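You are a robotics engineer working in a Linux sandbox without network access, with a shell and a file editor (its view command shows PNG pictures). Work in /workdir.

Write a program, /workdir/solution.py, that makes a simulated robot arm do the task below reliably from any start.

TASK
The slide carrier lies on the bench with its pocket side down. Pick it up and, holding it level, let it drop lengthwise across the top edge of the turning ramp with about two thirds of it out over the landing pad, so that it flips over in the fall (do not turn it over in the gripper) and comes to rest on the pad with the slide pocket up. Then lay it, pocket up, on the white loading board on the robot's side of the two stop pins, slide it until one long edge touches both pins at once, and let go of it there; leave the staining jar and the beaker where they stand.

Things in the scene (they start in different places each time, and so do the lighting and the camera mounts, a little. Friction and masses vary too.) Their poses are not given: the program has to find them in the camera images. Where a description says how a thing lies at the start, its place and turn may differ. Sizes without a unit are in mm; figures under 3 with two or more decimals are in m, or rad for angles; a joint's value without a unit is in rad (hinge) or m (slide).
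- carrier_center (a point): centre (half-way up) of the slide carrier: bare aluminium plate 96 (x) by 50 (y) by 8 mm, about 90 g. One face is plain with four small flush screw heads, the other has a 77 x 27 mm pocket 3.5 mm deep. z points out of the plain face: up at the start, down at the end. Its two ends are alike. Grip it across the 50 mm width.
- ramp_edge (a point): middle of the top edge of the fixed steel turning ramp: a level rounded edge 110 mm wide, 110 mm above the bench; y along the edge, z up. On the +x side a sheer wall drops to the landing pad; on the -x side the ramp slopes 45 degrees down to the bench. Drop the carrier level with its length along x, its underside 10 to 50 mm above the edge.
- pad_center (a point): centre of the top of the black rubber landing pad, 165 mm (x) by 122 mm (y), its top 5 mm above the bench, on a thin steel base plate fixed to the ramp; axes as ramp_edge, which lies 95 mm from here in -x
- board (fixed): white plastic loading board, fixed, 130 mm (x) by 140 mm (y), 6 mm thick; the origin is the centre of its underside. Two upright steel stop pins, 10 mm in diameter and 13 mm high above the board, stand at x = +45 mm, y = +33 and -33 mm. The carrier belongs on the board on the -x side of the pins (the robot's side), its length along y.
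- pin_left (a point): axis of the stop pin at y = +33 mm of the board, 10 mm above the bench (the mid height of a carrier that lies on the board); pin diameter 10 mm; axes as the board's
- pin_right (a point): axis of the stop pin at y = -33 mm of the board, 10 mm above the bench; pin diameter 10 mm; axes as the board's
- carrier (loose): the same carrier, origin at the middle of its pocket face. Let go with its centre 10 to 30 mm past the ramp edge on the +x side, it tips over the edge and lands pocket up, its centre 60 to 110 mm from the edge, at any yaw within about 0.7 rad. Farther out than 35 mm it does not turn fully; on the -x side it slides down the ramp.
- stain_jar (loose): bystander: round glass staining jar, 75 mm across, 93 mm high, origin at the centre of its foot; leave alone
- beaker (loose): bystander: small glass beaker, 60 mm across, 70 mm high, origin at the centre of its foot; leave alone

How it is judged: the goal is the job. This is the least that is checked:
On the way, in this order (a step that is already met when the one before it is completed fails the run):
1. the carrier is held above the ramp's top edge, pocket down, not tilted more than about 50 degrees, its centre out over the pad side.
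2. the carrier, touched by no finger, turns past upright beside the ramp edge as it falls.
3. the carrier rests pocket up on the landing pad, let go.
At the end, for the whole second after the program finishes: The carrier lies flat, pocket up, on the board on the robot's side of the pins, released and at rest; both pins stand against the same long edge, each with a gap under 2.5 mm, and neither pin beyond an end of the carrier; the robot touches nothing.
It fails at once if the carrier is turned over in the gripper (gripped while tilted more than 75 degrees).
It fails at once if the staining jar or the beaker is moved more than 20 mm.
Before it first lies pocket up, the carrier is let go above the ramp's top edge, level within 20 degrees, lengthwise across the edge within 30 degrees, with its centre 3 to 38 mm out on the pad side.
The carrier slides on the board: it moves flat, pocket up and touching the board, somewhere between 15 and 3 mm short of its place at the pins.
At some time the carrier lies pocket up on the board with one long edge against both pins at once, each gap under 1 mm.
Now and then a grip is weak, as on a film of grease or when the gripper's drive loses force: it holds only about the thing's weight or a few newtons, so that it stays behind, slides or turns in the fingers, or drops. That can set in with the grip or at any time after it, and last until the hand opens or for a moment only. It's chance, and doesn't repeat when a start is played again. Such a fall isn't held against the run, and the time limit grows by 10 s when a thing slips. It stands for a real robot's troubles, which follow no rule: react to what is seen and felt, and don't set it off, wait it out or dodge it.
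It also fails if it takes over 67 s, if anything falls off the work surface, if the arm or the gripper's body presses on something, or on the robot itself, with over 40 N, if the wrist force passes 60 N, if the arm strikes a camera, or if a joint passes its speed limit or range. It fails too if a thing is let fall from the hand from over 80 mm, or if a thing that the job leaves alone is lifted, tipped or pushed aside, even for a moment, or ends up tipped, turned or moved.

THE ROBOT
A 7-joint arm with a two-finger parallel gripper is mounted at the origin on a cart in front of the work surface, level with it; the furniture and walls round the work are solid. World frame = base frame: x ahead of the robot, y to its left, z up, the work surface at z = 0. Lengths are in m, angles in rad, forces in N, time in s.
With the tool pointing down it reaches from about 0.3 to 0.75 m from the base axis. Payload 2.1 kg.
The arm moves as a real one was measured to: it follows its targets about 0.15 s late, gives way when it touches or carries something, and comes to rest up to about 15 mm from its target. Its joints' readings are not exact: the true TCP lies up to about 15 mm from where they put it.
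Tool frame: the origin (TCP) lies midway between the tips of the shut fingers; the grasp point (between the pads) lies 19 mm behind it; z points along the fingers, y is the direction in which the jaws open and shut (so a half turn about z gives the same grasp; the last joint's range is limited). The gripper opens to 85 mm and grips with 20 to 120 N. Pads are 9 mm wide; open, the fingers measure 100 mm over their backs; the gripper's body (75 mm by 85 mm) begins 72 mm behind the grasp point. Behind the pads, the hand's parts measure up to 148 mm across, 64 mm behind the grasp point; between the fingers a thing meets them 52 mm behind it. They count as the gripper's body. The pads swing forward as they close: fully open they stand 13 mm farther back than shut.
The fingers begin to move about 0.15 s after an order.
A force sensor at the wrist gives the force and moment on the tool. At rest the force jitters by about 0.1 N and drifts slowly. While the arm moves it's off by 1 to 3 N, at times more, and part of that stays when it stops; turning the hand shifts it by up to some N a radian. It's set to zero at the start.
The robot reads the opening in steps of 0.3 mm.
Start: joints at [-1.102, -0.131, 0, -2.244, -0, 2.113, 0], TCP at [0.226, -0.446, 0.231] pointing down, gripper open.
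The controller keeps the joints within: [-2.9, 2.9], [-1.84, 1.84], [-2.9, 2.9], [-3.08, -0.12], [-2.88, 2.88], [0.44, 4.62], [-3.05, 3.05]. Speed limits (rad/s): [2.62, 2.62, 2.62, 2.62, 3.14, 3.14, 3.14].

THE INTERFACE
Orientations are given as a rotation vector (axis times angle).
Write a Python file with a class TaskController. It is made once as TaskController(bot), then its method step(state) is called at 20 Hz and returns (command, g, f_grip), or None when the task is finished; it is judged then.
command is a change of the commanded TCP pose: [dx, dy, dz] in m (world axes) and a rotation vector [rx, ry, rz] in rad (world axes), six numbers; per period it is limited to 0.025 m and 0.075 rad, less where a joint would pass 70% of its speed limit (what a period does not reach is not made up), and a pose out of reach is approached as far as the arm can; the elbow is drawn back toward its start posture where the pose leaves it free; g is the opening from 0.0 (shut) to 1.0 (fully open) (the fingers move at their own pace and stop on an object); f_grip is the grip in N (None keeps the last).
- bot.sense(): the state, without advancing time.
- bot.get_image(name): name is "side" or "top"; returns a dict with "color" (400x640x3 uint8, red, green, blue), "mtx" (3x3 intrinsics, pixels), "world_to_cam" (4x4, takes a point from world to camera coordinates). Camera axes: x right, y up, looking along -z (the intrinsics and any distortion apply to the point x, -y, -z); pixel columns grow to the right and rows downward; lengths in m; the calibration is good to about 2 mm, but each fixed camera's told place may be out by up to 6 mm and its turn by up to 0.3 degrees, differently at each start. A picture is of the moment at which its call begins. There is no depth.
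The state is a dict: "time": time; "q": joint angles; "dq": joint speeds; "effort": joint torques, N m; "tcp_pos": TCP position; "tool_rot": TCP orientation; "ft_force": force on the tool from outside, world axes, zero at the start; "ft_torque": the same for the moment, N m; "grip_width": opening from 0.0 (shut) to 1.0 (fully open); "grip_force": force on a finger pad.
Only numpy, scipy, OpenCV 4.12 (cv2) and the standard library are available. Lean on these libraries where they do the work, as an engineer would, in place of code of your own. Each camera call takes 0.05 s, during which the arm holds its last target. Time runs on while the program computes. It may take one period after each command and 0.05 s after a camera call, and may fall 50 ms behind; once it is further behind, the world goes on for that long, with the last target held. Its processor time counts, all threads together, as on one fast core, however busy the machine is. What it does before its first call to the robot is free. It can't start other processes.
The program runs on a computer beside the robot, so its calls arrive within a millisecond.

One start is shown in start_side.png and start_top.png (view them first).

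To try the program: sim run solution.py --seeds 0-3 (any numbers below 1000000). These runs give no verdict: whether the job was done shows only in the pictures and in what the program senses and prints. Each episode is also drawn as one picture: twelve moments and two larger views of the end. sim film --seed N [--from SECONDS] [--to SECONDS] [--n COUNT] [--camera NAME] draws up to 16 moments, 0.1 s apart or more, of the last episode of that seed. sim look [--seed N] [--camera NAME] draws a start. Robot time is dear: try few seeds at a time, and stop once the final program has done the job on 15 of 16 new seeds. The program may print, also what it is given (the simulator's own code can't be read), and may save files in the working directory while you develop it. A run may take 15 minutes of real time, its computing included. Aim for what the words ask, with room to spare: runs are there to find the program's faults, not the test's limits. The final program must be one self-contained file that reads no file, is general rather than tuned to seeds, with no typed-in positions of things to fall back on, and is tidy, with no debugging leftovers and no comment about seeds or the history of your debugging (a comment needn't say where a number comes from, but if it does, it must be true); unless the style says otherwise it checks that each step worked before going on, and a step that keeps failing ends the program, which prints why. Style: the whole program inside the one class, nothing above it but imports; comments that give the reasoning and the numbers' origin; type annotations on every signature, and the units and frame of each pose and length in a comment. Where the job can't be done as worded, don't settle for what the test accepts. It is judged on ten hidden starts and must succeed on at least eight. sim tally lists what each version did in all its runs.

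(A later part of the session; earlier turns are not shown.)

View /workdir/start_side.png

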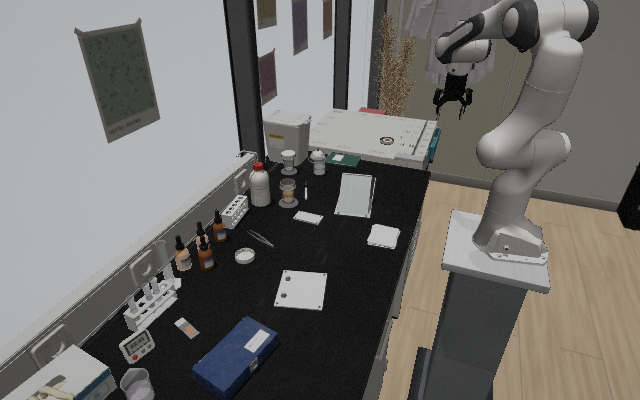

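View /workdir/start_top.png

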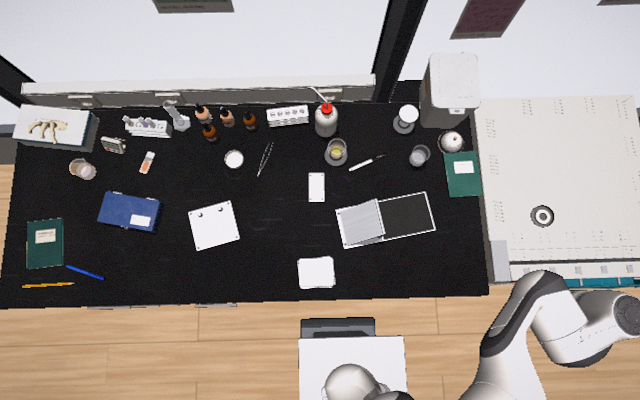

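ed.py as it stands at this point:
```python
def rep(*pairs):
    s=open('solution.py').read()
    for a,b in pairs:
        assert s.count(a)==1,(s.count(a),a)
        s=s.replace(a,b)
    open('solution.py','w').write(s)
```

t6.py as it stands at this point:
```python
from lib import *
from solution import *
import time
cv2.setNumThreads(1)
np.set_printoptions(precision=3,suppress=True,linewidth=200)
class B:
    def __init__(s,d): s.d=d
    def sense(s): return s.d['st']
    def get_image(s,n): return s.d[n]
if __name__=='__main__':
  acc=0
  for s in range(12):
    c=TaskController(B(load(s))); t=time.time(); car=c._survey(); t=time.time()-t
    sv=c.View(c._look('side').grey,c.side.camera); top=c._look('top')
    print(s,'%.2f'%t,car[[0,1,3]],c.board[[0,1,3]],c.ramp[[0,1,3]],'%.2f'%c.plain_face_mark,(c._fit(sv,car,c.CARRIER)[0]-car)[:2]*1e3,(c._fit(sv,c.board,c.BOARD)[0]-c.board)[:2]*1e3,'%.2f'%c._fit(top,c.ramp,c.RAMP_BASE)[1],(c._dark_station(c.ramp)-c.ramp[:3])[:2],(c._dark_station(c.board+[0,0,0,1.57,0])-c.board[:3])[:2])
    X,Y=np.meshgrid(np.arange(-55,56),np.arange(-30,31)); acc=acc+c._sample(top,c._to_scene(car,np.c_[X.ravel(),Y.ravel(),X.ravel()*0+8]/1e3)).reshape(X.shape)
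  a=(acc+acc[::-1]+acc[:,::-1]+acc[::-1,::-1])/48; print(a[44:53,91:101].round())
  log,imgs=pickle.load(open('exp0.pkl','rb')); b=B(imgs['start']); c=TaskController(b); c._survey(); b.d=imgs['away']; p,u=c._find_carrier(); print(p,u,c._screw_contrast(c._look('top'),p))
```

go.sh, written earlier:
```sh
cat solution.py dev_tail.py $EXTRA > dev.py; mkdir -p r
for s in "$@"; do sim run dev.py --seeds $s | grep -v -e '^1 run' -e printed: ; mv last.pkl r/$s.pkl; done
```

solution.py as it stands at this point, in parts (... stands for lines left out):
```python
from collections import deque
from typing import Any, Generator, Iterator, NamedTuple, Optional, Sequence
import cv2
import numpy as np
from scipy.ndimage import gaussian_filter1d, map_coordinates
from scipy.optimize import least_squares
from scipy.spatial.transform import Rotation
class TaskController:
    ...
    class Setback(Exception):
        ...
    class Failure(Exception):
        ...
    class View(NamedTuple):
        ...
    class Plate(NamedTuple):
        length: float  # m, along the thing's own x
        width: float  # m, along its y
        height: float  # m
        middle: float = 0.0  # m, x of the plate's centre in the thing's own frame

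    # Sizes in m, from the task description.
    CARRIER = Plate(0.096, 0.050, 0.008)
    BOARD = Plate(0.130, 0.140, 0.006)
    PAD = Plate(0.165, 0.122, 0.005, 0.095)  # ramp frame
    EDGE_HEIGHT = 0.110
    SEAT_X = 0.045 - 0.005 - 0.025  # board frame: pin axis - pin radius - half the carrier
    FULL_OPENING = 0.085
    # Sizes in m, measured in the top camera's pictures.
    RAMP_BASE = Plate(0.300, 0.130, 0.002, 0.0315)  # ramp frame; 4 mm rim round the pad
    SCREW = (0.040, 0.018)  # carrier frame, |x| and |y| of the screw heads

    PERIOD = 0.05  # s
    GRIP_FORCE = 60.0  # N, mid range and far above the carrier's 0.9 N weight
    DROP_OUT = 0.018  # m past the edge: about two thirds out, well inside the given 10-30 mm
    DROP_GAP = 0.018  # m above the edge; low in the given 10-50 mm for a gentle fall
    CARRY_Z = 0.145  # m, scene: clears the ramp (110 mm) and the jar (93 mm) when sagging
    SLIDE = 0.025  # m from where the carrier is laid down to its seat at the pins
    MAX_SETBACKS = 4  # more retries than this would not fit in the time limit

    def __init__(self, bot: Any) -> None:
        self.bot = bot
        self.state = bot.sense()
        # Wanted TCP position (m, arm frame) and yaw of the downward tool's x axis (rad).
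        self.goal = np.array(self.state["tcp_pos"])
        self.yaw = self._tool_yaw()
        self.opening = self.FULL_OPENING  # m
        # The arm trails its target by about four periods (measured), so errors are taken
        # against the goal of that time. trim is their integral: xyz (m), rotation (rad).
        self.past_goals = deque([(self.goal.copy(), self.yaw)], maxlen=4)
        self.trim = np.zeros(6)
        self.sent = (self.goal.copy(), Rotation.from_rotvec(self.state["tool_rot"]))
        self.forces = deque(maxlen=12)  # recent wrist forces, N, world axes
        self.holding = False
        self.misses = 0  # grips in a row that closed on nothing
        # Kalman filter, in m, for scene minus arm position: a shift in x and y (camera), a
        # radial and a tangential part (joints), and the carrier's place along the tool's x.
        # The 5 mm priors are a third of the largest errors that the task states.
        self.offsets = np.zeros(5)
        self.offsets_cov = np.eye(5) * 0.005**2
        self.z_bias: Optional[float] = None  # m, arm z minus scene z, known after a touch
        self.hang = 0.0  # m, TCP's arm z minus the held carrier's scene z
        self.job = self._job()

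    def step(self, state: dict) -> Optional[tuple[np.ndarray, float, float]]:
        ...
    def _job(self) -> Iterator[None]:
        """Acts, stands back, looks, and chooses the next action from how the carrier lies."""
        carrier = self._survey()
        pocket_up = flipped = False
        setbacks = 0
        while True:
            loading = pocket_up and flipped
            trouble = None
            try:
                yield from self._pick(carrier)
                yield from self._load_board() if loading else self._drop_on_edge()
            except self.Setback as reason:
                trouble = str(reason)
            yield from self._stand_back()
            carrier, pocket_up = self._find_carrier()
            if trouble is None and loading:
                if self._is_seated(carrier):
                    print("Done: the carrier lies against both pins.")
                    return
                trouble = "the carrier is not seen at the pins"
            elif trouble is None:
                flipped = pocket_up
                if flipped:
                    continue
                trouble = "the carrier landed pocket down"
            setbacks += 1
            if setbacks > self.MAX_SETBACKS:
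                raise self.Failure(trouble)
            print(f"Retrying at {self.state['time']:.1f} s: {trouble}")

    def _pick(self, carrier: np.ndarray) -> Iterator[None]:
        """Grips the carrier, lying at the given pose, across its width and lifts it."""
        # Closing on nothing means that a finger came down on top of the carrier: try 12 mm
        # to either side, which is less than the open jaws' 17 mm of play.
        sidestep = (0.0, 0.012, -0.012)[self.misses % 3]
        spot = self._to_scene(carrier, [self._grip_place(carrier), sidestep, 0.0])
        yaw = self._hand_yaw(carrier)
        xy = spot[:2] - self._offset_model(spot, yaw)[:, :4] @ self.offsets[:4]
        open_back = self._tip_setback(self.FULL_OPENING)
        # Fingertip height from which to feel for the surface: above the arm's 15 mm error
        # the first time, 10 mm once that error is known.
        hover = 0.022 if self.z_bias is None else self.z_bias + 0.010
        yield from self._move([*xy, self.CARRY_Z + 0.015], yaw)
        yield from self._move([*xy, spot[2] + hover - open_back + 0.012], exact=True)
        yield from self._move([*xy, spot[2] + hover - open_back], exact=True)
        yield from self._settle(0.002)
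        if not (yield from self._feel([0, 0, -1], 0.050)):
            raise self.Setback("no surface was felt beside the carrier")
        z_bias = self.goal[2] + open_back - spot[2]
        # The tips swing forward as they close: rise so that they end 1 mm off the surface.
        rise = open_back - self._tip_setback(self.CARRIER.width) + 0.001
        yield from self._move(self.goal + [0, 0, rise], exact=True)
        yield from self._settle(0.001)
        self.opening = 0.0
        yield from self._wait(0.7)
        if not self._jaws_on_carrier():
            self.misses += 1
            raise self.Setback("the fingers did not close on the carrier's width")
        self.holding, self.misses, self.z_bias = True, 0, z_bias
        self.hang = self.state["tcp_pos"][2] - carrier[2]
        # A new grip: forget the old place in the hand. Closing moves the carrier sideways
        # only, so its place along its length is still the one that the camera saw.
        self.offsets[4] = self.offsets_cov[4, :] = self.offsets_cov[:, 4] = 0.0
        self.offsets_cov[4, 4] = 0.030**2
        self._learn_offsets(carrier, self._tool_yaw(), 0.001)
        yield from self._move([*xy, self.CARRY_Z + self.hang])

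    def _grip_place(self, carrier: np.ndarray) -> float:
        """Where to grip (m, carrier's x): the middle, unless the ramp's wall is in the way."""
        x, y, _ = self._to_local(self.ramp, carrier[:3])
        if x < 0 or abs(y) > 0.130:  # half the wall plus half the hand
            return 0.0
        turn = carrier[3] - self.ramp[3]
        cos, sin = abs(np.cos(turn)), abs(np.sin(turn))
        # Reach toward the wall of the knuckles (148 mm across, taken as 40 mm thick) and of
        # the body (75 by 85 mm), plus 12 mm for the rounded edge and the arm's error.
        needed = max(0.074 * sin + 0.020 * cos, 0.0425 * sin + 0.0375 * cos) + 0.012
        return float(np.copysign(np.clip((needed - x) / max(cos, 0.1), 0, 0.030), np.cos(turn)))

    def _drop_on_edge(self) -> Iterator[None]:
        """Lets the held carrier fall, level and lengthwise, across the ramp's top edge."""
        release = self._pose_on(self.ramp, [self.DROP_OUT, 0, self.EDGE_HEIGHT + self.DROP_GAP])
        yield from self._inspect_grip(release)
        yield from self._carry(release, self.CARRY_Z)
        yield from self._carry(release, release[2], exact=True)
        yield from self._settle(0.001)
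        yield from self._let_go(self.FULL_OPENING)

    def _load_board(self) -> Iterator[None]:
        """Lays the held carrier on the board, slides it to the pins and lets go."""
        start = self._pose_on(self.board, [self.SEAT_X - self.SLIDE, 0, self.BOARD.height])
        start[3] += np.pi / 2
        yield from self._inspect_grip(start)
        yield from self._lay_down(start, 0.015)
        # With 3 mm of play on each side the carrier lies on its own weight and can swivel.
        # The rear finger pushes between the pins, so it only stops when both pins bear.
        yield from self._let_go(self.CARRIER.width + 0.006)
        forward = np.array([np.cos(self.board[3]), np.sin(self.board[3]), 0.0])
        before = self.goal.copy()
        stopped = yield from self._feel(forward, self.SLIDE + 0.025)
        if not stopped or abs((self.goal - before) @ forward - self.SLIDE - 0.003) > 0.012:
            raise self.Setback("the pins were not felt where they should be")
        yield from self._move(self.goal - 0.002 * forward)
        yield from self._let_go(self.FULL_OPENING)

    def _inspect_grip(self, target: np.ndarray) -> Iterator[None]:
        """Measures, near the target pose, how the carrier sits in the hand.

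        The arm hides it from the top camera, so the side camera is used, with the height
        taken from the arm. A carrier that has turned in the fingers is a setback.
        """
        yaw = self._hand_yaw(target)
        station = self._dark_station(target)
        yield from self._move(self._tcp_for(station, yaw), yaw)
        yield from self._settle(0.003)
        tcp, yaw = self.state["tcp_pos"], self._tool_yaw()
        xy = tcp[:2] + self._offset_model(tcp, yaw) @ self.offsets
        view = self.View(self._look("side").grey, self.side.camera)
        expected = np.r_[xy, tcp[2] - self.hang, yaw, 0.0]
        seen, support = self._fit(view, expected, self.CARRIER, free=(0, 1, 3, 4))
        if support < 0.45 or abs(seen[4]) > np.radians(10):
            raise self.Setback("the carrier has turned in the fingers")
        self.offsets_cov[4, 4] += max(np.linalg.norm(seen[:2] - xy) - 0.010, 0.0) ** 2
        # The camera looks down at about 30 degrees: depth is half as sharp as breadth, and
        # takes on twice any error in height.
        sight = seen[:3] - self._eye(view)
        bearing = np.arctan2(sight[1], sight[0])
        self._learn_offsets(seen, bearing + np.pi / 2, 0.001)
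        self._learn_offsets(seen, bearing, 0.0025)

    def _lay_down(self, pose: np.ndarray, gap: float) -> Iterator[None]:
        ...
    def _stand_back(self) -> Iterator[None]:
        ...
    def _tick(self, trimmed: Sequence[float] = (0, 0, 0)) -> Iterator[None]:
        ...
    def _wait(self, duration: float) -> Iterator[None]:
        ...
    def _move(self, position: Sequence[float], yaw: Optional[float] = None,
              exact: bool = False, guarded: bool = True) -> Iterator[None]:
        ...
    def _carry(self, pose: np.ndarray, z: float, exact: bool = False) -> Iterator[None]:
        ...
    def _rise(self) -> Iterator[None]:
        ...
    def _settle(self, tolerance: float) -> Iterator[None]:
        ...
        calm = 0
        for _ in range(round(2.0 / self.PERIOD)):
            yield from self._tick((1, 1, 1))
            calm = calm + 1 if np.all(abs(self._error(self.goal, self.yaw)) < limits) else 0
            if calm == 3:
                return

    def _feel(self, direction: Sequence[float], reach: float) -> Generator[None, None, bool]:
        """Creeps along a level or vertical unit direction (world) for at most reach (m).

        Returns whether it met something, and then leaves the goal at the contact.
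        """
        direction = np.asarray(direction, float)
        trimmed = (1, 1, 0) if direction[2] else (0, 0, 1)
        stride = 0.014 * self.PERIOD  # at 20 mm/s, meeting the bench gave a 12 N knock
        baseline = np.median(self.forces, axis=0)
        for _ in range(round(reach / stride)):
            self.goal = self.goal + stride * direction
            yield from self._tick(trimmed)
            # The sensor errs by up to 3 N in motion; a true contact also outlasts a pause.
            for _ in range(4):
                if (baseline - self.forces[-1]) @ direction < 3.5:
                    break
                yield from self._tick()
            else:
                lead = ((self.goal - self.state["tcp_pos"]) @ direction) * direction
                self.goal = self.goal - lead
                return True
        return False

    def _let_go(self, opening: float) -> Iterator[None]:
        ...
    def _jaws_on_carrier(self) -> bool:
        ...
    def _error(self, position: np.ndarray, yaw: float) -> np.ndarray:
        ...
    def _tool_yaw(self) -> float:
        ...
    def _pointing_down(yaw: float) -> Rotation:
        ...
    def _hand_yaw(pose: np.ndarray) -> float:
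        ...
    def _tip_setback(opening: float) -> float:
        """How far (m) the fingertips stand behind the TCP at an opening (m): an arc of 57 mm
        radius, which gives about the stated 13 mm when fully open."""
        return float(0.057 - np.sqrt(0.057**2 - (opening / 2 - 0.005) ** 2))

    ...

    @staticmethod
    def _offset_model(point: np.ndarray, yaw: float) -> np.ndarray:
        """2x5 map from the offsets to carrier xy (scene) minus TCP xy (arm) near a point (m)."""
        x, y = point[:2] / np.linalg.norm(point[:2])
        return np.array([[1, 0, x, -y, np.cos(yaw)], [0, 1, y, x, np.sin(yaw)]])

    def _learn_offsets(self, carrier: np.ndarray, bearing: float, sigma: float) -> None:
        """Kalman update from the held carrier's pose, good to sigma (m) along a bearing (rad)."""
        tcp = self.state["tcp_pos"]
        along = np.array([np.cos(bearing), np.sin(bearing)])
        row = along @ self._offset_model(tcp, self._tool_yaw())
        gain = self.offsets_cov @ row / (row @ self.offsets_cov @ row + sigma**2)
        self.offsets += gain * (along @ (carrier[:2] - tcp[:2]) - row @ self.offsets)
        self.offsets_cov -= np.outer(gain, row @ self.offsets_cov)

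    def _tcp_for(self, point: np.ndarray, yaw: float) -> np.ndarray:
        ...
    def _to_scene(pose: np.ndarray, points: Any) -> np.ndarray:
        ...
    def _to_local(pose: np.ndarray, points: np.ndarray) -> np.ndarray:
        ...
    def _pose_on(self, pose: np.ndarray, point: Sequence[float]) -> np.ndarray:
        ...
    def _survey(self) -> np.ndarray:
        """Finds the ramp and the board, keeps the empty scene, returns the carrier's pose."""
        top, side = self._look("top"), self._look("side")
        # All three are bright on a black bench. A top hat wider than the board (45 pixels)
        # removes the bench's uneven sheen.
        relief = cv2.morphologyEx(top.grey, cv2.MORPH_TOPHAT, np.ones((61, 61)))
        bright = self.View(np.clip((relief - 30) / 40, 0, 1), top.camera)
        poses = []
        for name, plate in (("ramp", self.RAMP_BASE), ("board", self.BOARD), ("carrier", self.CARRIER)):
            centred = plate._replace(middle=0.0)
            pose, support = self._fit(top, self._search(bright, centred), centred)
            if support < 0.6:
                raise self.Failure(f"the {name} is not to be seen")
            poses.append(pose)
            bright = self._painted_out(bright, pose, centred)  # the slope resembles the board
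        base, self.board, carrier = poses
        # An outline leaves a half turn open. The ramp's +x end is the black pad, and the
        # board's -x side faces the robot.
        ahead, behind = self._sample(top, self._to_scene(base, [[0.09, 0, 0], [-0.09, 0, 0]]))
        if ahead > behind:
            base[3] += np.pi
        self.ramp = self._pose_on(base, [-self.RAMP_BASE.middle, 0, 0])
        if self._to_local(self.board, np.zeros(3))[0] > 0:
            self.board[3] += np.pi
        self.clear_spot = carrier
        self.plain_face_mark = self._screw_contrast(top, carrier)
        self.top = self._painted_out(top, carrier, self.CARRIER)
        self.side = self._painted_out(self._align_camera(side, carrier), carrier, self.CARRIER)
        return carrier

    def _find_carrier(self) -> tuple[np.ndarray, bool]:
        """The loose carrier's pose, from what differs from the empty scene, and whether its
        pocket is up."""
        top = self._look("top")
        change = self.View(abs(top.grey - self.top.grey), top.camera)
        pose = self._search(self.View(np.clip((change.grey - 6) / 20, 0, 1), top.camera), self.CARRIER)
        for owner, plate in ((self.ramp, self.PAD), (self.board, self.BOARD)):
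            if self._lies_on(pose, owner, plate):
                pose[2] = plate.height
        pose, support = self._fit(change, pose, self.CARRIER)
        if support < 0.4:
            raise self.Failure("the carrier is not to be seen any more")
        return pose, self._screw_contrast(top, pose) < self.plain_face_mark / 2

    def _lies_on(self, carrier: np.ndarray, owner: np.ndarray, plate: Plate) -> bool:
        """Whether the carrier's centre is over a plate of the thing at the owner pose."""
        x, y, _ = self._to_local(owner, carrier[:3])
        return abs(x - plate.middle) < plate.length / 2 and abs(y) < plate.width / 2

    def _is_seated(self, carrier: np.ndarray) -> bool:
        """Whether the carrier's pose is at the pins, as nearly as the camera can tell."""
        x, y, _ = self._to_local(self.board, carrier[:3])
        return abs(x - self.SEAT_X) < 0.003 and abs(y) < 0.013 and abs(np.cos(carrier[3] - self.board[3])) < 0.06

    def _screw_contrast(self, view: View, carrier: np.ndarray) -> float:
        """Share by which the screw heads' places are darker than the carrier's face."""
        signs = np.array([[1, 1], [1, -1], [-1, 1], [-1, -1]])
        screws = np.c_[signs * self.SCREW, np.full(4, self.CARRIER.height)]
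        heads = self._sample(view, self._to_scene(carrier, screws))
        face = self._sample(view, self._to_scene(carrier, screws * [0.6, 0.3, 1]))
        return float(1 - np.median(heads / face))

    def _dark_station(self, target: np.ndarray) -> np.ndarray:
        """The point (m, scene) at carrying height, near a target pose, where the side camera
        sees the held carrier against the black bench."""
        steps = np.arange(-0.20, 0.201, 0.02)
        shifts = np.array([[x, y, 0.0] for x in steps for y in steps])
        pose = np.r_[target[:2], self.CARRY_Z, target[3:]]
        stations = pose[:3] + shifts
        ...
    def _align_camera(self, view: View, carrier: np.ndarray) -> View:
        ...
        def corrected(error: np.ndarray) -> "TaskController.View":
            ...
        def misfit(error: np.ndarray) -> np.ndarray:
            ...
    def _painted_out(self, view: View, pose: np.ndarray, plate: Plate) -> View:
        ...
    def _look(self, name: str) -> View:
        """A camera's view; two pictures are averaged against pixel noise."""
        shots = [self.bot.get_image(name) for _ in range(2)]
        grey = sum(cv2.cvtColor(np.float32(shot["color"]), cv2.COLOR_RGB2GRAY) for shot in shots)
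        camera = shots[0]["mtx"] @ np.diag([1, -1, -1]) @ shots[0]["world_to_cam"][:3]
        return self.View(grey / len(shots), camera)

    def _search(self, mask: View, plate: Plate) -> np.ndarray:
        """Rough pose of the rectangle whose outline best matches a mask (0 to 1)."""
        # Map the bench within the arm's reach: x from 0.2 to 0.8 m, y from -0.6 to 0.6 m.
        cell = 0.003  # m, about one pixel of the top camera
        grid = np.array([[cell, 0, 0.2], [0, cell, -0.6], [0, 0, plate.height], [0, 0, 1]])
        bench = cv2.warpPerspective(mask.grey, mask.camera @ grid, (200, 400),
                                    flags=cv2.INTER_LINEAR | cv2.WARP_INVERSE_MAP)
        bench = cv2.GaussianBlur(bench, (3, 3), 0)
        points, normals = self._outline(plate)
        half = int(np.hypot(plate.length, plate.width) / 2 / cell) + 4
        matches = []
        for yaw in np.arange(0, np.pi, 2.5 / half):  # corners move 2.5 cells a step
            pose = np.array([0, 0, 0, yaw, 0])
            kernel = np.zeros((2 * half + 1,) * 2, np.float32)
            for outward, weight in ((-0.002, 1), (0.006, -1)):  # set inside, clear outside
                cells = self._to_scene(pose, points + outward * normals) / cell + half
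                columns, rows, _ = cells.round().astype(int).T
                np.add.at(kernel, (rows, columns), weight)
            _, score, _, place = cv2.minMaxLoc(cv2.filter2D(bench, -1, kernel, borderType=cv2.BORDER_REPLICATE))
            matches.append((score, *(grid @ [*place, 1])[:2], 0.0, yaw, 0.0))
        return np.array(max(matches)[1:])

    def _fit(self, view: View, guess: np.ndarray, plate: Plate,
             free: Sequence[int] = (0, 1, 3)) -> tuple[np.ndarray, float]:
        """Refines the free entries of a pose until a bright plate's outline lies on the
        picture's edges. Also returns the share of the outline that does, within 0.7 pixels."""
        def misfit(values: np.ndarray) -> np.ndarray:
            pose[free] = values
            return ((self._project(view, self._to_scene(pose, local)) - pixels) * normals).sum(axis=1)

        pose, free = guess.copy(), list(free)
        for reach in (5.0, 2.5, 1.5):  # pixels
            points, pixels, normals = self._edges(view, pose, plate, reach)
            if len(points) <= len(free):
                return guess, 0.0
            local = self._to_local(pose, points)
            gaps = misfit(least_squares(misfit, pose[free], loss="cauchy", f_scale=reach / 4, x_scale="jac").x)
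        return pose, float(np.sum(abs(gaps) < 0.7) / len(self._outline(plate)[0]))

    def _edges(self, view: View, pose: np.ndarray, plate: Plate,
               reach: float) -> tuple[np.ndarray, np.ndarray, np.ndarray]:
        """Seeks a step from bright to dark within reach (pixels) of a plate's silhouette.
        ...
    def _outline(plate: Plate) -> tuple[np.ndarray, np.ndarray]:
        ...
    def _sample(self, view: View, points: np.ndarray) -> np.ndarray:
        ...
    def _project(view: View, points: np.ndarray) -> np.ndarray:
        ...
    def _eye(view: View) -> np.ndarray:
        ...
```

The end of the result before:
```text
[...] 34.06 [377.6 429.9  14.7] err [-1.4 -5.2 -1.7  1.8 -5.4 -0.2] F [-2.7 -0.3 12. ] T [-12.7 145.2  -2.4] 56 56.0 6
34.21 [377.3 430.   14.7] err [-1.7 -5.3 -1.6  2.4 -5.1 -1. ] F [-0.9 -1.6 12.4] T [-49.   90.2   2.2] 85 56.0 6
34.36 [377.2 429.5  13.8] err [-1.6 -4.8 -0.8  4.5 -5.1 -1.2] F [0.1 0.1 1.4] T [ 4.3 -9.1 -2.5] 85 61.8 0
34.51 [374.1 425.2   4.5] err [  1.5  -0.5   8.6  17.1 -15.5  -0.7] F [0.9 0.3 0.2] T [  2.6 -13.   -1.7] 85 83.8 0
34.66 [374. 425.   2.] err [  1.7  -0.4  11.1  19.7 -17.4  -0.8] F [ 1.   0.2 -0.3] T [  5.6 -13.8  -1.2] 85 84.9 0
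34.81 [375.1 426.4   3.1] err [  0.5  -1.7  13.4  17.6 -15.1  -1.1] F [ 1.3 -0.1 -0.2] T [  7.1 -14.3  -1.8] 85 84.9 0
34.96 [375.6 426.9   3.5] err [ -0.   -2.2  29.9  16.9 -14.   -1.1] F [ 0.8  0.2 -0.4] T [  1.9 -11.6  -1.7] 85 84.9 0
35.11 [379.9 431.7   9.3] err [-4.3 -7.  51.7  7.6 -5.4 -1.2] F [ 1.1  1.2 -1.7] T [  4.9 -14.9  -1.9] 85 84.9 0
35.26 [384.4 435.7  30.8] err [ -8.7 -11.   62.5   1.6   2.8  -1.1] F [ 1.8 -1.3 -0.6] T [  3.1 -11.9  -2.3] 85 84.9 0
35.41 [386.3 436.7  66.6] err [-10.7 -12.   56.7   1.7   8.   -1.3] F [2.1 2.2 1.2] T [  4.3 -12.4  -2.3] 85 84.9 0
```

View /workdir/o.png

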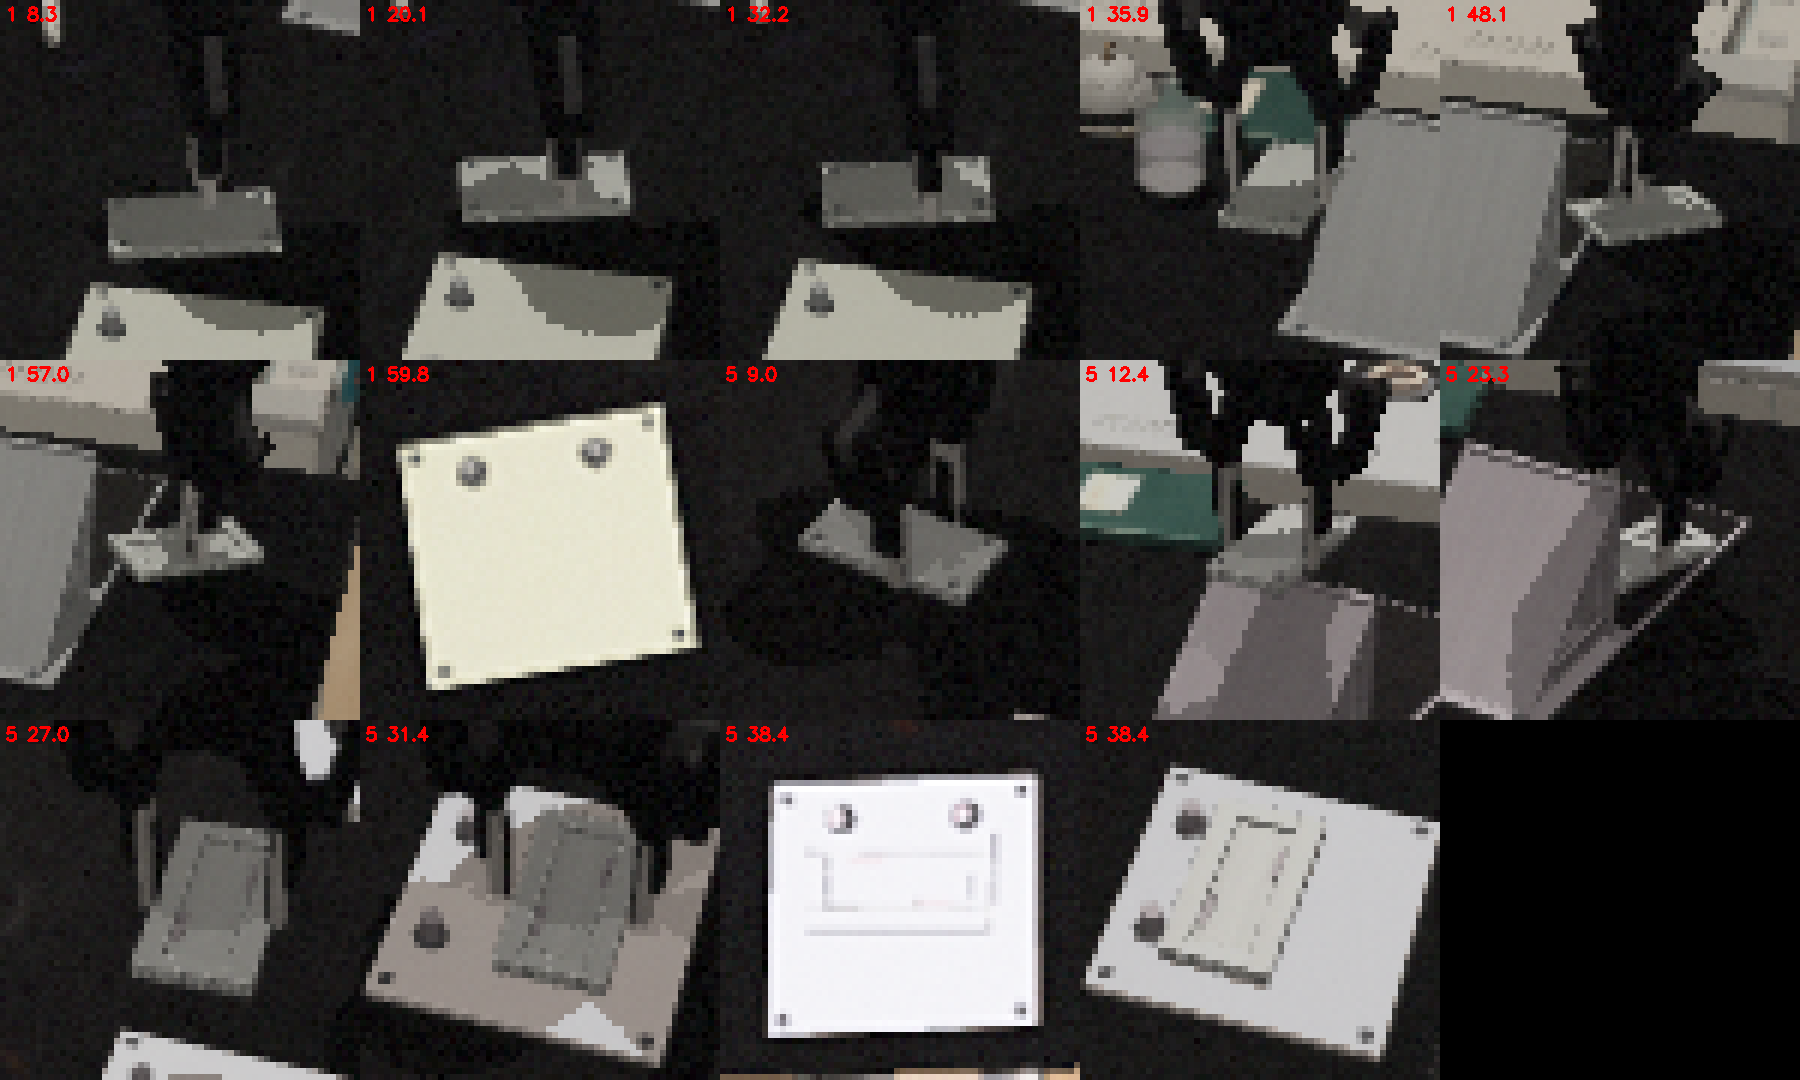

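```bash
cd /workdir; cat > fall.py <<'E'
import numpy as np
D,H=np.meshgrid(np.array([8,10,13,16,19,22,26,30,35])/1e3,np.array([11,15,20,30,40,48])/1e3)
for mu in (.2,.5):
    R=.003; x=D.copy(); z=.11+H+.004; th=0*x; vx=0*x; vz=0*x; w=0*x; I=(.096**2+.008**2)/12; dt=2e-5; done=x<0; out=np.zeros((4,)+x.shape)
    for i in range(25000):
        c,s=np.cos(th),np.sin(th); rx,rz=-x,.11-R-z; u=rx*c+rz*s; v=-rx*s+rz*c
        uu,vv=np.clip(u,-.048,.048),np.clip(v,-.004,.004); d=np.hypot(u-uu,v-vv)+1e-9; nu,nv=(uu-u)/d,(vv-v)/d
        nx,nz=nu*c-nv*s,nu*s+nv*c; px,pz=uu*c-vv*s,uu*s+vv*c; ax,az=vx-w*pz,vz+w*px
        N=np.where(d<R,np.maximum(1e6*(R-d)-3000*(ax*nx+az*nz),0),0); T=-np.clip(3000*(-ax*nz+az*nx),-mu*N,mu*N)
        fx,fz=N*nx-T*nz,N*nz+T*nx; vx+=fx*dt; vz+=(fz-9.81)*dt; w+=(px*fz-pz*fx)/I*dt; x+=vx*dt; z+=vz*dt; th+=w*dt
        hit=(z-.048*abs(s)-.004*abs(c)<.005)&~done; done|=hit
        for k,q in enumerate((-np.degrees(th),-w,x*1e3,vx*100)): out[k][hit]=q[hit]
    print('mu',mu,'angle | spin | x | vx'); print(np.hstack(out).round().astype(int).__str__().replace('\n  ',' '))
E
python3 fall.py
```

```text
mu 0.2 angle | spin | x | vx
[[ 98 100 100  96  92  87  81  75  70  12  13  14  14  15  15  15  14  14  20  20  20  21  23  26  29  32  37  11   9   7   5   4   4   3   3   2]
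 [100 102 101  97  92  88  81  76  70  12  13  14  15  15  15  15  15  14  20  20  20  21  24  26  29  33  37  10   9   7   5   5   4   3   3   2]
 [101 104 103  98  94  89  83  77  71  12  13  15  15  16  16  16  16  15  20  19  20  22  24  26  29  33  37  10   8   6   5   5   4   4   3   2]
 [105 107 105 101  96  91  85  79  73  13  14  16  16  17  17  17  17  17  19  19  20  22  24  26  29  33  37  10   8   7   6   5   4   4   3   3]
 [108 109 108 103  99  94  87  81  74  13  15  16  18  18  19  19  19  18  19  19  20  22  24  26  29  33  37   9   8   7   6   5   5   4   4   3]
 [109 111 110 106 100  95  89  82  75  14  15  17  18  19  20  20  20  19  19  19  20  22  24  26  30  33  37   9   8   7   6   6   5   5   4   3]]
mu 0.5 angle | spin | x | vx
[[115 117 114 107 100  93  85  78  71  13  14  15  16  16  16  15  15  14  15  14  15  16  18  21  25  30  35   5   4   1   0  -1  -1  -1  -1   0]
 [117 119 116 109 101  93  85  78  71  13  14  15  16  16  16  16  15  15  15  14  15  16  19  22  26  31  36   5   3   1   0  -1  -1   0   0   0]
 [119 121 118 110 101  93  85  78  72  13  15  16  17  17  17  16  16  15  15  14  15  16  19  23  27  31  36   5   3   1   0   0   0   1   1   1]
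 [123 125 121 110 100  93  86  79  73  14  15  17  17  18  18  17  17  17  14  14  15  18  21  24  28  32  37   5   3   1   1   2   2   2   2   2]
 [127 130 122 109 101  94  87  80  74  14  16  17  18  18  19  19  18  18  14  14  15  19  23  26  29  33  37   5   3   2   3   3   4   4   3   3]
 [130 133 121 110 102  95  88  82  75  15  17  18  19  19  20  20  20  19  14  14  16  20  23  26  30  33  38   5   3   3   4   4   5   5   4   4]]
```

```bash
cd /workdir; cat >> ed.py <<'E'
import re
def meth(name,new):
    s=open('solution.py').read()
    m=re.search(r'    def %s\(.*?(?=\n    (def |@static|# ---))'%name,s,re.S); assert m,name
    open('solution.py','w').write(s[:m.start()]+new.lstrip('\n')+s[m.end():])
E
python3 - <<'E'
from ed import *
rep(("DROP_OUT = 0.018  # m past the edge: about two thirds out, well inside the given 10-30 mm","DROP_OUT = 0.015  # m past the edge: about two thirds of the length is out over the pad"),
("(opening / 2 - 0.005)","(opening / 2 - 0.006)"),("which gives about the stated","which gives the stated"),
("        self.misses = 0  # grips in a row that closed on nothing\n",""),
("""        relief = cv2.morphologyEx(top.grey, cv2.MORPH_TOPHAT, np.ones((61, 61)))
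        bright = self.View(np.clip((relief - 30) / 40, 0, 1), top.camera)
""","""        sheen = cv2.morphologyEx(top.grey, cv2.MORPH_OPEN, np.ones((61, 61)))
        self.on_bench = sheen < 55  # grey levels
        bright = self.View(np.clip((top.grey - sheen - 30) / 40, 0, 1) * self.on_bench, top.camera)
"""),
("""A top hat wider than the board (45 pixels)
        # removes the bench's uneven sheen.""","""An opening wider than the board (45 pixels)
        # leaves only the bench's own uneven sheen."""),
)
meth('_pick','''
    def _pick(self, carrier: np.ndarray) -> Iterator[None]:
        """Grips the carrier, lying at the given pose, across its width and lifts it."""
        yaw = self._hand_yaw(carrier)
        # Fingertip height (m, arm) from which to feel for the surface: clear of the arm's
        # 15 mm error the first time, 10 mm up once that error is known.
        hover = carrier[2] + (0.022 if self.z_bias is None else self.z_bias + 0.010)
        hover -= self._tip_setback(self.FULL_OPENING)
        # Closing on nothing means that a finger came down on top of the carrier: try 12 mm
        # to either side, which is less than the open jaws' 17 mm of play.
        for sidestep in (0.0, 0.012, -0.012):
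            spot = self._to_scene(carrier, [self._grip_place(carrier), sidestep, 0.0])
            xy = spot[:2] - self._offset_model(spot, yaw)[:, :4] @ self.offsets[:4]
            if sidestep:
                self.opening = self.FULL_OPENING
                yield from self._move([*self.goal[:2], hover + 0.020])
            else:
                yield from self._move([*xy, self.CARRY_Z + 0.010], yaw)
            yield from self._move([*xy, hover + 0.012], exact=True)
            yield from self._move([*xy, hover], exact=True)
            yield from self._settle(0.002)
            if (yield from self._grip(carrier[2])):
                break
        else:
            raise self.Setback("the fingers did not close on the carrier's width")
        # A new grip: forget the old place in the hand. Closing moves the carrier sideways
        # only, so its place along its length is still the one that the top camera saw.
        self.offsets[4] = self.offsets_cov[4, :] = self.offsets_cov[:, 4] = 0.0
        self.offsets_cov[4, 4] = 0.030**2
        self._learn_offsets(carrier, self._tool_yaw(), 0.001)
        # Where the jaws have pushed it shows the hand's sideways offset.
        if self._clutter(carrier, np.zeros((1, 3)))[0] < 0.2:
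            self._watch_held_carrier(free=(0, 1))
        yield from self._move([*xy, self.CARRY_Z + self.hang])

    def _grip(self, surface: float) -> Generator[None, None, bool]:
        """Feels for the surface, at this height (m, scene), and closes the jaws just above it.
        Returns whether they hold the carrier."""
        if not (yield from self._feel_down(0.045)):
            raise self.Setback("no surface was felt beside the carrier")
        floor = self.goal[2] + self._tip_setback(self.FULL_OPENING)  # m, arm
        # The tips swing forward by more than the carrier's thickness as they close, so the
        # hand rises in step with them. They end 1 mm off the surface.
        for self.opening in np.linspace(self.FULL_OPENING, self.CARRIER.width + 0.008, 16):
            self.goal[2] = floor + 0.001 - self._tip_setback(self.opening - 0.008)
            yield from self._tick((1, 1, 1))
        yield from self._settle(0.001)
        self.opening = 0.0
        yield from self._wait(0.5)
        self.holding = self._jaws_on_carrier()
        if self.holding:
            self.z_bias, self.hang = floor - surface, self.state["tcp_pos"][2] - surface
        return self.holding
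''')
meth('_load_board','''
    def _load_board(self) -> Iterator[None]:
        """Lays the held carrier on the board, slides it to the pins and lets go."""
        start = self._pose_on(self.board, [self.SEAT_X - self.SLIDE, 0, self.BOARD.height])
        start[3] += np.pi / 2
        yield from self._inspect_grip(start)
        unloaded = yield from self._lay_down(start, 0.012)
        travel = yield from self._slide(self.SLIDE + 0.015, unloaded, 3.0)
        if travel < self.SLIDE - 0.010:
            raise self.Setback("the carrier stuck short of the pins")
        # The grip holds the carrier at the hand's own small yaw error, so one pin may still
        # be clear. With 2 mm of play on each side it can swivel, and since the rear finger
        # pushes between the pins, it only stops when both of them bear.
        self.trim[2] += 0.002  # takes off most of the pressure; the arm gives about 1 mm/N
        yield from self._let_go(self.CARRIER.width + 0.004)
        yield from self._slide(0.010, unloaded, 0.0)
        yield from self._let_go(self.FULL_OPENING)
''')
meth('_inspect_grip','''
    def _inspect_grip(self, target: np.ndarray) -> Iterator[None]:
        """Checks, near the target pose, how the carrier sits in the hand."""
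        yaw = self._hand_yaw(target)
        yield from self._move(self._tcp_for(self._dark_station(target), yaw), yaw)
        yield from self._settle(0.003)
        if not self._watch_held_carrier(free=(0, 1, 4)):
            raise self.Setback("the carrier has turned in the fingers")
''')
meth('_lay_down','''
    def _lay_down(self, pose: np.ndarray, gap: float) -> Generator[None, None, np.ndarray]:
        """Lowers the held carrier onto a pose, feeling its way over the last gap (m).
        Returns the wrist force (N, world) from before the contact."""
        yield from self._carry(pose, self.CARRY_Z)
        yield from self._carry(pose, pose[2] + gap, exact=True)
        yield from self._settle(0.002)
        unloaded = np.median(self.forces, axis=0)
        if not (yield from self._feel_down(gap + 0.020)):
            raise self.Setback("no surface was felt under the carrier")
        return unloaded
''')
meth('_feel','''
    def _feel_down(self, reach: float) -> Generator[None, None, bool]:
        """Creeps down for at most reach (m). Returns whether it met something, and then
        leaves the goal at the contact."""
        unloaded = np.median(self.forces, axis=0)
        for _ in range(round(reach / self.CREEP)):
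            self.goal[2] -= self.CREEP
            yield from self._tick((1, 1, 0))
            if (yield from self._resists(np.array([0, 0, -1]), unloaded, 3.5)):
                self.goal[2] = self.state["tcp_pos"][2]
                return True
        return False

    def _slide(self, reach: float, unloaded: np.ndarray, press: float) -> Generator[None, None, float]:
        """Creeps along the board's x, for at most reach (m), until something stops the hand.

        Presses down with press (N, counted from the unloaded force), or holds the height if
        that is zero. Returns the distance (m) that the TCP has covered.
        """
        forward = np.array([np.cos(self.board[3]), np.sin(self.board[3]), 0.0])
        left = np.cross([0, 0, 1], forward)
        start = np.array(self.state["tcp_pos"])
        for _ in range(round(reach / self.CREEP)):
            self.goal += self.CREEP * forward
            self.trim[:3] += 0.15 * left * (left @ (self.goal - self.state["tcp_pos"]))
            if press:  # 0.15 mm/N: the same loop gain as the trim, at the arm's 1 mm/N
                self.trim[2] += 0.00015 * np.clip(self.forces[-1][2] - unloaded[2] - press, -3, 3)
            yield from self._tick((0, 0, not press))
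            # Sliding friction at the light pressure is under 2 N.
            if (yield from self._resists(forward, unloaded, 5.5)):
                return float((self.state["tcp_pos"] - start) @ forward)
        raise self.Setback("the pins were not felt")

    def _resists(self, direction: np.ndarray, unloaded: np.ndarray,
                 force: float) -> Generator[None, None, bool]:
        """Whether over this force (N, counted from unloaded) opposes a unit direction (world).
        The sensor errs by 3 N and more in motion, so it must outlast a pause."""
        for _ in range(4):
            if (unloaded - self.forces[-1]) @ direction < force:
                return False
            yield from self._tick()
        return True
''')
rep(("    MAX_SETBACKS =","    CREEP = 0.014 * PERIOD  # m a period when feeling; meeting the bench then gives about 10 N\n    MAX_SETBACKS ="))
meth('_dark_station','''
    def _watch_held_carrier(self, free: Sequence[int]) -> bool:
        """Fits the free entries of the held carrier's pose and learns the offsets from it.
        Returns whether it was seen, and level within half of the 20 degrees allowed.

        The arm hides it from the top camera, so the side camera is used, with the height and
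        the yaw taken from the arm.
        """
        tcp, yaw = self.state["tcp_pos"], self._tool_yaw()
        xy = tcp[:2] + self._offset_model(tcp, yaw) @ self.offsets
        # Even in the hand's shadow the carrier is over 50 grey levels brighter than the
        # bench. Clipping there removes the shadow's edges and keeps the outline.
        view = self.View(np.minimum(self._look("side").grey, self.side_black + 50), self.side.camera)
        expected = np.r_[xy, tcp[2] - self.hang, yaw, 0.0]
        seen, support = self._fit(view, expected, self.CARRIER, free)
        if support < 0.55 or abs(seen[4]) > np.radians(10):
            return False
        # A surprise of over 10 mm is put down to sliding between the fingers.
        self.offsets_cov[4, 4] += max(abs(self._to_local(expected, seen[:3])[0]) - 0.010, 0.0) ** 2
        # The camera looks down at about 30 degrees: depth is half as sharp as breadth, and
        # takes on twice any error in height.
        sight = seen[:3] - self._eye(view)
        bearing = np.arctan2(sight[1], sight[0])
        self._learn_offsets(seen, bearing + np.pi / 2, 0.001)
        self._learn_offsets(seen, bearing, 0.0025)
        return True

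    def _dark_station(self, target: np.ndarray) -> np.ndarray:
        """The point (m, scene) at carrying height, near a target pose, where the side camera
        sees the held carrier against the black bench."""
        steps = np.arange(-0.30, 0.301, 0.02)
        shifts = np.array([[x, y, 0.0] for x in steps for y in steps])
        pose = np.r_[target[:2], self.CARRY_Z, target[3:]]
        stations = pose[:3] + shifts
        # A tenth of clutter counts as a 0.2 m detour. Stay well within reach, and far enough
        # from the bench's front edge that a slipping carrier lands on the bench.
        cost = 2.0 * self._clutter(pose, shifts) + np.linalg.norm(shifts, axis=1)
        cost[(np.hypot(*stations[:, :2].T) > 0.68) | (stations[:, 0] < min(target[0], 0.38))] = np.inf
        return stations[cost.argmin()]

    def _clutter(self, pose: np.ndarray, shifts: np.ndarray) -> np.ndarray:
        """For each shift (m, scene) of a carrier pose, the share of the side camera's
        background, on the outline or 15 mm outside it, that is not black bench."""
        points, normals = self._outline(self.CARRIER)
        halo = self._to_scene(pose, np.r_[points, points + 0.015 * normals - [0, 0, self.CARRIER.height]])
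        return (self._sample(self.side, halo + shifts[:, None]) > self.side_black + 25).mean(axis=1)
''')
rep(("""carrier, self.CARRIER)
        return carrier
""","""carrier, self.CARRIER)
        self.side_black = self._sample(self.side, carrier[None, :3])[0]  # the bench's grey level
        return carrier
"""))
meth('_find_carrier','''
    def _find_carrier(self) -> tuple[np.ndarray, bool]:
        """The loose carrier's pose, from what differs from the empty scene, and whether its
        pocket is up."""
        top = self._look("top")
        change = self.View(abs(top.grey - self.top.grey), top.camera)
        changed = np.clip((change.grey - 20) / 30, 0, 1) * self.on_bench
        pose = self._search(self.View(changed, top.camera), self.CARRIER)
        for owner, plate in ((self.ramp, self.PAD), (self.board, self.BOARD)):
            if self._lies_on(pose, owner, plate):
                pose[2] = plate.height
        pose, support = self._fit(change, pose, self.CARRIER)
        if support < 0.65 or self._lies_on(pose, self.board, self.BOARD):
            pose = self._find_on_board(top)
        return pose, self._screw_contrast(top, pose) < self.plain_face_mark / 2

    def _find_on_board(self, top: View) -> np.ndarray:
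        """The carrier's pose on the board. It can be as white as the board, so this goes by
        the lines that its outline and its pocket draw in both cameras' pictures."""
        cell, half = 0.001, 100  # a map of 1 mm cells, 100 mm to each side of the board's centre
        corner = np.r_[self.board[:2] - half * cell, self.BOARD.height + self.CARRIER.height - 0.002]
        lines = np.zeros((2 * half, 2 * half), np.float32)
        for now, empty in ((top, self.top), (self._look("side"), self.side)):
            change = cv2.GaussianBlur(self._map(self.View(now.grey - empty.grey, empty.camera), corner, cell, lines.shape), (0, 0), 1.0)
            slope = np.hypot(*np.gradient(change))  # grey levels per mm; noise gives about 1
            lines += cv2.GaussianBlur(np.clip((slope - 1.5) / 3, 0, 1), (0, 0), 1.5) / 2
        points, normals = map(np.concatenate, zip(self._outline(self.CARRIER), self._outline(self.POCKET)))
        score, pose = self._match(lines, corner, cell, points, points + 0.006 * normals, 1.5)
        self.score = score
        if score < 0.12:
            raise self.Failure("the carrier is not to be seen any more")
        pose[2] = self.BOARD.height
        return pose
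''')
meth('_search','''
    def _search(self, mask: View, plate: Plate) -> np.ndarray:
        """Rough pose of the rectangle whose outline best matches a mask (0 to 1)."""
        # The bench within the arm's reach (x 0.2 to 0.8 m, y -0.6 to 0.6 m), in cells of
        # about one pixel of the top camera.
        corner, cell = np.array([0.2, -0.6, plate.height]), 0.003
        bench = cv2.GaussianBlur(self._map(mask, corner, cell, (200, 400)), (3, 3), 0)
        points, normals = self._outline(plate)
        return self._match(bench, corner, cell, points - 0.002 * normals, points + 0.006 * normals, 2.5)[1]

    @staticmethod
    def _map(view: View, corner: np.ndarray, cell: float, size: tuple[int, int]) -> np.ndarray:
        """The view drawn on the level plane through a corner (m, scene): size is the number
        of cells (cell m wide) along x, the columns, and along y, the rows."""
        grid = np.array([[cell, 0, corner[0]], [0, cell, corner[1]], [0, 0, corner[2]], [0, 0, 1]])
        return cv2.warpPerspective(view.grey, view.camera @ grid, size,
                                   flags=cv2.INTER_LINEAR | cv2.WARP_INVERSE_MAP)

    def _match(self, chart: np.ndarray, corner: np.ndarray, cell: float, high: np.ndarray,
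               low: np.ndarray, stride: float) -> tuple[float, np.ndarray]:
        """Tries every place and yaw on a chart from _map for the pose where it is most higher
        at the high points than at the low ones (m, own frame). Returns that mean difference
        and the pose. The outermost points move by stride (cells) from yaw to yaw."""
        half = int(np.linalg.norm(low, axis=1).max() / cell) + 2
        matches = []
        for yaw in np.arange(0, np.pi, stride / half):
            kernel = np.zeros((2 * half + 1,) * 2, np.float32)
            for points, sign in ((high, 1), (low, -1)):
                cells = self._to_scene(np.array([0, 0, 0, yaw, 0]), points) / cell + half
                columns, rows, _ = cells.round().astype(int).T
                np.add.at(kernel, (rows, columns), sign / len(points))
            response = cv2.filter2D(chart, -1, kernel, borderType=cv2.BORDER_REPLICATE)
            _, score, _, place = cv2.minMaxLoc(response)
            matches.append((score, *(corner[:2] + cell * np.array(place)), 0.0, yaw, 0.0))
        score, *pose = max(matches)
        return score, np.array(pose)
''')
rep(("    BOARD = Plate","    POCKET = Plate(0.077, 0.027, 0.008)\n    BOARD = Plate"))
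s=open('dev_tail.py').read()
a=s.index("    def _feel(");b=s.index("    def _learn_offsets")
s=s[:a]+'''    def _feel_down(s,r):
        g=s.goal.copy(); ok=yield from super()._feel_down(r)
        s.P('feel',ok,'moved %.1f'%((s.goal-g)[2]*1e3),'z %.1f'%(s.goal[2]*1e3)); return ok
    def _slide(s,*a):
        r=yield from super()._slide(*a); s.P('slid %.1f'%(r*1e3),'err',s._error(s.goal,s.yaw)*1e3,'F',s.forces[-1]-a[1]); return r
    def _match(s,*a):
        r=super()._match(*a)
        if a[2]<.002: s.P('board score %.2f'%r[0])
        return r
'''+s[b:]
open('dev_tail.py','w').write(s)
E
python3 t6.py | head -12 | cut -c1-8,60-
cat > t7.py <<'E'
from t6 import *
L,I=pickle.load(open('r/5.pkl','rb'))
f=lambda n,k:[i for i in I if i[0]==n][k][2]
b=B(dict(st=I[0][1],top=f('top',0),side=f('side',0))); c=TaskController(b); c._survey(); b.d=dict(top=f('top',-1),side=f('side',-1))
t=time.time();p,u=c._find_carrier(); print(time.time()-t,c.score,c._to_local(c.board,p[:3]),p[3]-c.board[3],u)
save('o.png',(c.on_bench*c.top.grey+~c.on_bench*128).astype(np.uint8))
b.d=dict(top=f('top',2),side=f('side',1))
try:c._find_on_board(c._look('top'))
except Exception: pass
print(c.score)
E
python3 t7.py; sed -i '/self.score = score/d' solution.py;  bash go.sh 1 5 0
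```

```text
0 0.87 [ 4.848] 0.30 [ 0.253 -0.184] [-0.027  0.11 ] 0.92 [ 0.   -0.02] [0. 0.]
1 0.85 [    4.658] 0.36 [0.003 0.499] [-0.043  0.12 ] 0.94 [0.06 0.26] [0. 0.]
2 0.86 [62  4.446] 0.30 [ 0.004 -0.296] [-0.053  0.123] 0.91 [-0.06  0.  ] [ 0.   -0.02]
3 0.85 [39  4.511] 0.40 [-0.519  0.199] [0.097 0.155] 0.91 [-0.12  0.06] [0. 0.]
4 0.84 [7   4.513] 0.29 [1.245 0.243] [-0.036 -0.048] 0.93 [0.08 0.16] [0. 0.]
5 0.74 [21  4.437] 0.21 [1.422 1.539] [-0.148 -0.198] 0.93 [0.08 0.2 ] [0. 0.]
6 0.61 [53  4.615] 0.20 [ 0.975 -0.296] [-0.201  0.303] 0.91 [0.08 0.18] [0. 0.]
7 0.69 [77  4.909] 0.29 [0.711 0.565] [-0.026  0.145] 0.95 [0.06 0.18] [0. 0.]
8 0.65 [96  4.635] 0.25 [0.317 0.952] [-0.122 -0.003] 0.91 [0.08 0.2 ] [0.04 0.  ]
9 0.61 [28  4.961] 0.23 [0.53  0.567] [-0.101  0.006] 0.93 [-0.14  0.06] [0. 0.]
10 0.63 201  4.917] 0.30 [0.742 0.278] [-0.017  0.24 ] 1.00 [0.06 0.2 ] [0. 0.]
11 0.64 174  4.493] 0.28 [ 0.269 -0.427] [-0.019  0.25 ] 0.93 [0.08 0.18] [0. 0.]
0.4743988513946533 0.32369863986968994 [ 0.011 -0.     0.006] 1.5198760273366343 True
0.05623885616660118
seed 1: ran (42.43 s, 0.78 s of it while the program computed)
  peaks (forces smoothed over 0.04 s; joint_speed as a share of its limit): {'wrist_N': 13.32, 'joint_speed': 0.41}
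    6.6 feel True moved -15.5 z -6.7
    8.8 learn inn 3.1 [0.1 0.  0.1 0.  2.9] zb 6.5 hang 5.8 w 48.5
    8.8 fit [-8.7 13.5  0.   0.   0. ] sup 0.93
    8.8 learn inn -3.9 [-1.8  3.9 -0.9  4.2  1.6] zb 6.5 hang 5.8 w 48.5
    8.8 learn inn -7.3 [-3.2  6.7 -1.7  7.2  1.9] zb 6.5 hang 5.8 w 48.5
    12.6 fit [-8.7 -6.5  0.   0.  55.8] sup 0.85
    12.6 learn inn -10.2 [-6.7  5.3 -5.3  6.1  9.5] zb 6.5 hang 5.8 w 45.5
    12.6 learn inn -4.0 [-6.5  6.7 -5.9  6.4  9.2] zb 6.5 hang 5.8 w 45.5
    18.5 fit [-0.2 -0.6  0.  42.6  0. ] sup 0.97
    18.5 FOUND ramp [93.3 27.9  5. ] 25 board [ -71.5 -564.3    5. ] 13.5 (True,)
    23.2 feel True moved -10.2 z -1.9
    26.2 learn inn 1.7 [-6.5  6.7 -5.9  6.4  1.7] zb 6.3 hang 5.6 w 47.1
    29.7 fit [  1.8  -4.6   0.    0.  -27.2] sup 0.81
    29.7 learn inn 0.2 [-6.6  6.9 -5.7  6.1  1.6] zb 6.3 hang 5.6 w 47.7
    29.7 learn inn 5.0 [-3.9  8.4 -8.6  4.9  3.9] zb 6.3 hang 5.6 w 47.7
    33.3 feel True moved -13.5 z 10.1
    35.7 slid 25.6 err [  4.4   0.6  -0.3 -11.8   9.1   0.6] F [-6.2 -1.3  4.5]
    36.7 slid 0.1 err [ 5.7  1.  -0.4 -3.5 -0.9 -0.1] F [-6.1 -1.3  3.1]
    40.7 fit [   2.9   -6.2    0.  -322.4    0. ] sup 0.13
    40.7 board score 0.42
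    40.7 FOUND ramp [-476.     3.4    6. ] 10 board [15.  -1.1  6. ] -0.7 (True,)
    Done: the carrier lies against both pins.
seed 1 drawn, picture: /workdir/pics/film_20_1.png
seed 5: ran (41.88 s, 1.03 s of it while the program computed)
  peaks (forces smoothed over 0.04 s; joint_speed as a share of its limit): {'wrist_N': 13.26, 'joint_speed': 0.36}
    7.0 feel True moved -16.0 z -7.3
    9.2 learn inn 2.1 [ 0.1 -0.   0.  -0.   2. ] zb 6.0 hang 5.2 w 45.8
    9.2 fit [-0.8 -0.   0.   0.   0. ] sup 0.81
    9.2 learn inn -0.8 [-0.1 -0.7 -0.4 -0.5  2. ] zb 6.0 hang 5.2 w 45.8
    9.2 learn inn -1.3 [-0.  -0.3 -0.2 -0.3  1.8] zb 6.0 hang 5.2 w 45.8
    12.5 fit [-11.   -4.8   0.    0.  -50.7] sup 0.91
    12.5 learn inn -11.9 [-4.5  0.8 -3.6  1.8 10.5] zb 6.0 hang 5.2 w 45.8
    12.5 learn inn -1.1 [-4.2  1.2 -4.   1.9 10.5] zb 6.0 hang 5.2 w 45.8
    18.7 fit [ 0.1  0.1  0.  10.6  0. ] sup 1.00
    18.7 FOUND ramp [78.8 -5.5  5. ] -5 board [  85.7 -614.9    5. ] -21.5 (True,)
    23.2 feel True moved -9.9 z -2.1
    25.1 learn inn 0.6 [-4.2  1.2 -4.   1.9  0.5] zb 6.1 hang 5.8 w 45.8
    28.7 fit [ -0.6  -3.1   0.    0.  -20.7] sup 0.84
    28.7 learn inn -1.2 [-4.   0.2 -3.9  3.4  1.1] zb 6.1 hang 5.8 w 45.8
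    28.7 learn inn 2.5 [-2.6  0.4 -5.3  3.6  2.2] zb 6.1 hang 5.8 w 45.8
    32.1 feel True moved -11.8 z 12.0
    34.7 slid 26.1 err [  7.9  -0.5  -0.5 -21.    2.2   5.5] F [-6.6 -1.2  3.9]
    35.8 slid 0.2 err [ 9.1 -0.7 -0.4 -9.2 -2.7 -1.9] F [-6.7 -0.6  2.1]
    40.0 fit [  1.2  -0.8   0.  -16.2   0. ] sup 0.38
    40.0 board score 0.38
    40.0 FOUND ramp [-489.4 -243.1    6. ] 16 board [15.  -3.1  6. ] -0.1 (True,)
    Done: the carrier lies against both pins.
seed 5 drawn, picture: /workdir/pics/film_21_5.png
seed 0: ran (40.22 s, 1.07 s of it while the program computed)
  peaks (forces smoothed over 0.04 s; joint_speed as a share of its limit): {'wrist_N': 12.7, 'joint_speed': 0.33}
    7.0 feel True moved -15.6 z -6.8
    9.1 learn inn 1.5 [ 0.  -0.   0.  -0.   1.5] zb 6.4 hang 5.5 w 45.8
    9.1 fit [-2.2 -0.1  0.   0.   0. ] sup 0.82
    9.1 learn inn -2.1 [-0.6 -1.2 -1.  -0.8  1.4] zb 6.4 hang 5.5 w 45.8
    9.1 learn inn -2.4 [-0.5 -0.9 -0.8 -0.6  1.1] zb 6.4 hang 5.5 w 45.8
    12.4 fit [-1.8  1.   0.   0.  -9.7] sup 0.78
    12.4 learn inn -1.4 [-1.3 -0.3 -1.3 -0.2  2.7] zb 6.4 hang 5.5 w 45.8
    12.4 learn inn -1.8 [-0.6  0.5 -2.2 -0.4  2.7] zb 6.4 hang 5.5 w 45.8
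    17.1 fit [  0.3   0.3   0.  -63.6   0. ] sup 1.00
    17.1 FOUND ramp [76.8  2.2  5. ] 1 board [ 167.2 -441.4    5. ] 14.7 (True,)
    21.8 feel True moved -9.5 z -1.3
    23.8 learn inn 0.4 [-0.6  0.5 -2.2 -0.4  0.4] zb 6.9 hang 6.3 w 45.8
    27.1 fit [ -3.3  -5.1   0.    0.  -32.3] sup 0.85
    27.1 learn inn -4.8 [ 0.3 -1.3 -3.7  4.4  3.7] zb 6.9 hang 6.3 w 45.8
    27.1 learn inn 2.6 [ 1.7 -0.8 -5.2  4.1  4.3] zb 6.9 hang 6.3 w 45.8
    30.6 feel True moved -11.7 z 12.7
    33.3 slid 26.2 err [  7.7  -1.4  -0.4 -15.    7.   10.4] F [-6.5  0.6  3.8]
    34.4 slid 0.2 err [ 9.5 -1.2 -0.1 -5.6 -4.9  6.4] F [-7.1  0.5  1.9]
    38.3 fit [ 0.2 -3.5  0.  -7.3  0. ] sup 0.60
    38.3 board score 0.32
    38.3 FOUND ramp [-383.9  -42.3    6. ] -15 board [14.5 -4.5  6. ] -0.9 (True,)
    Done: the carrier lies against both pins.
seed 0 drawn, picture: /workdir/pics/film_22_0.png
```

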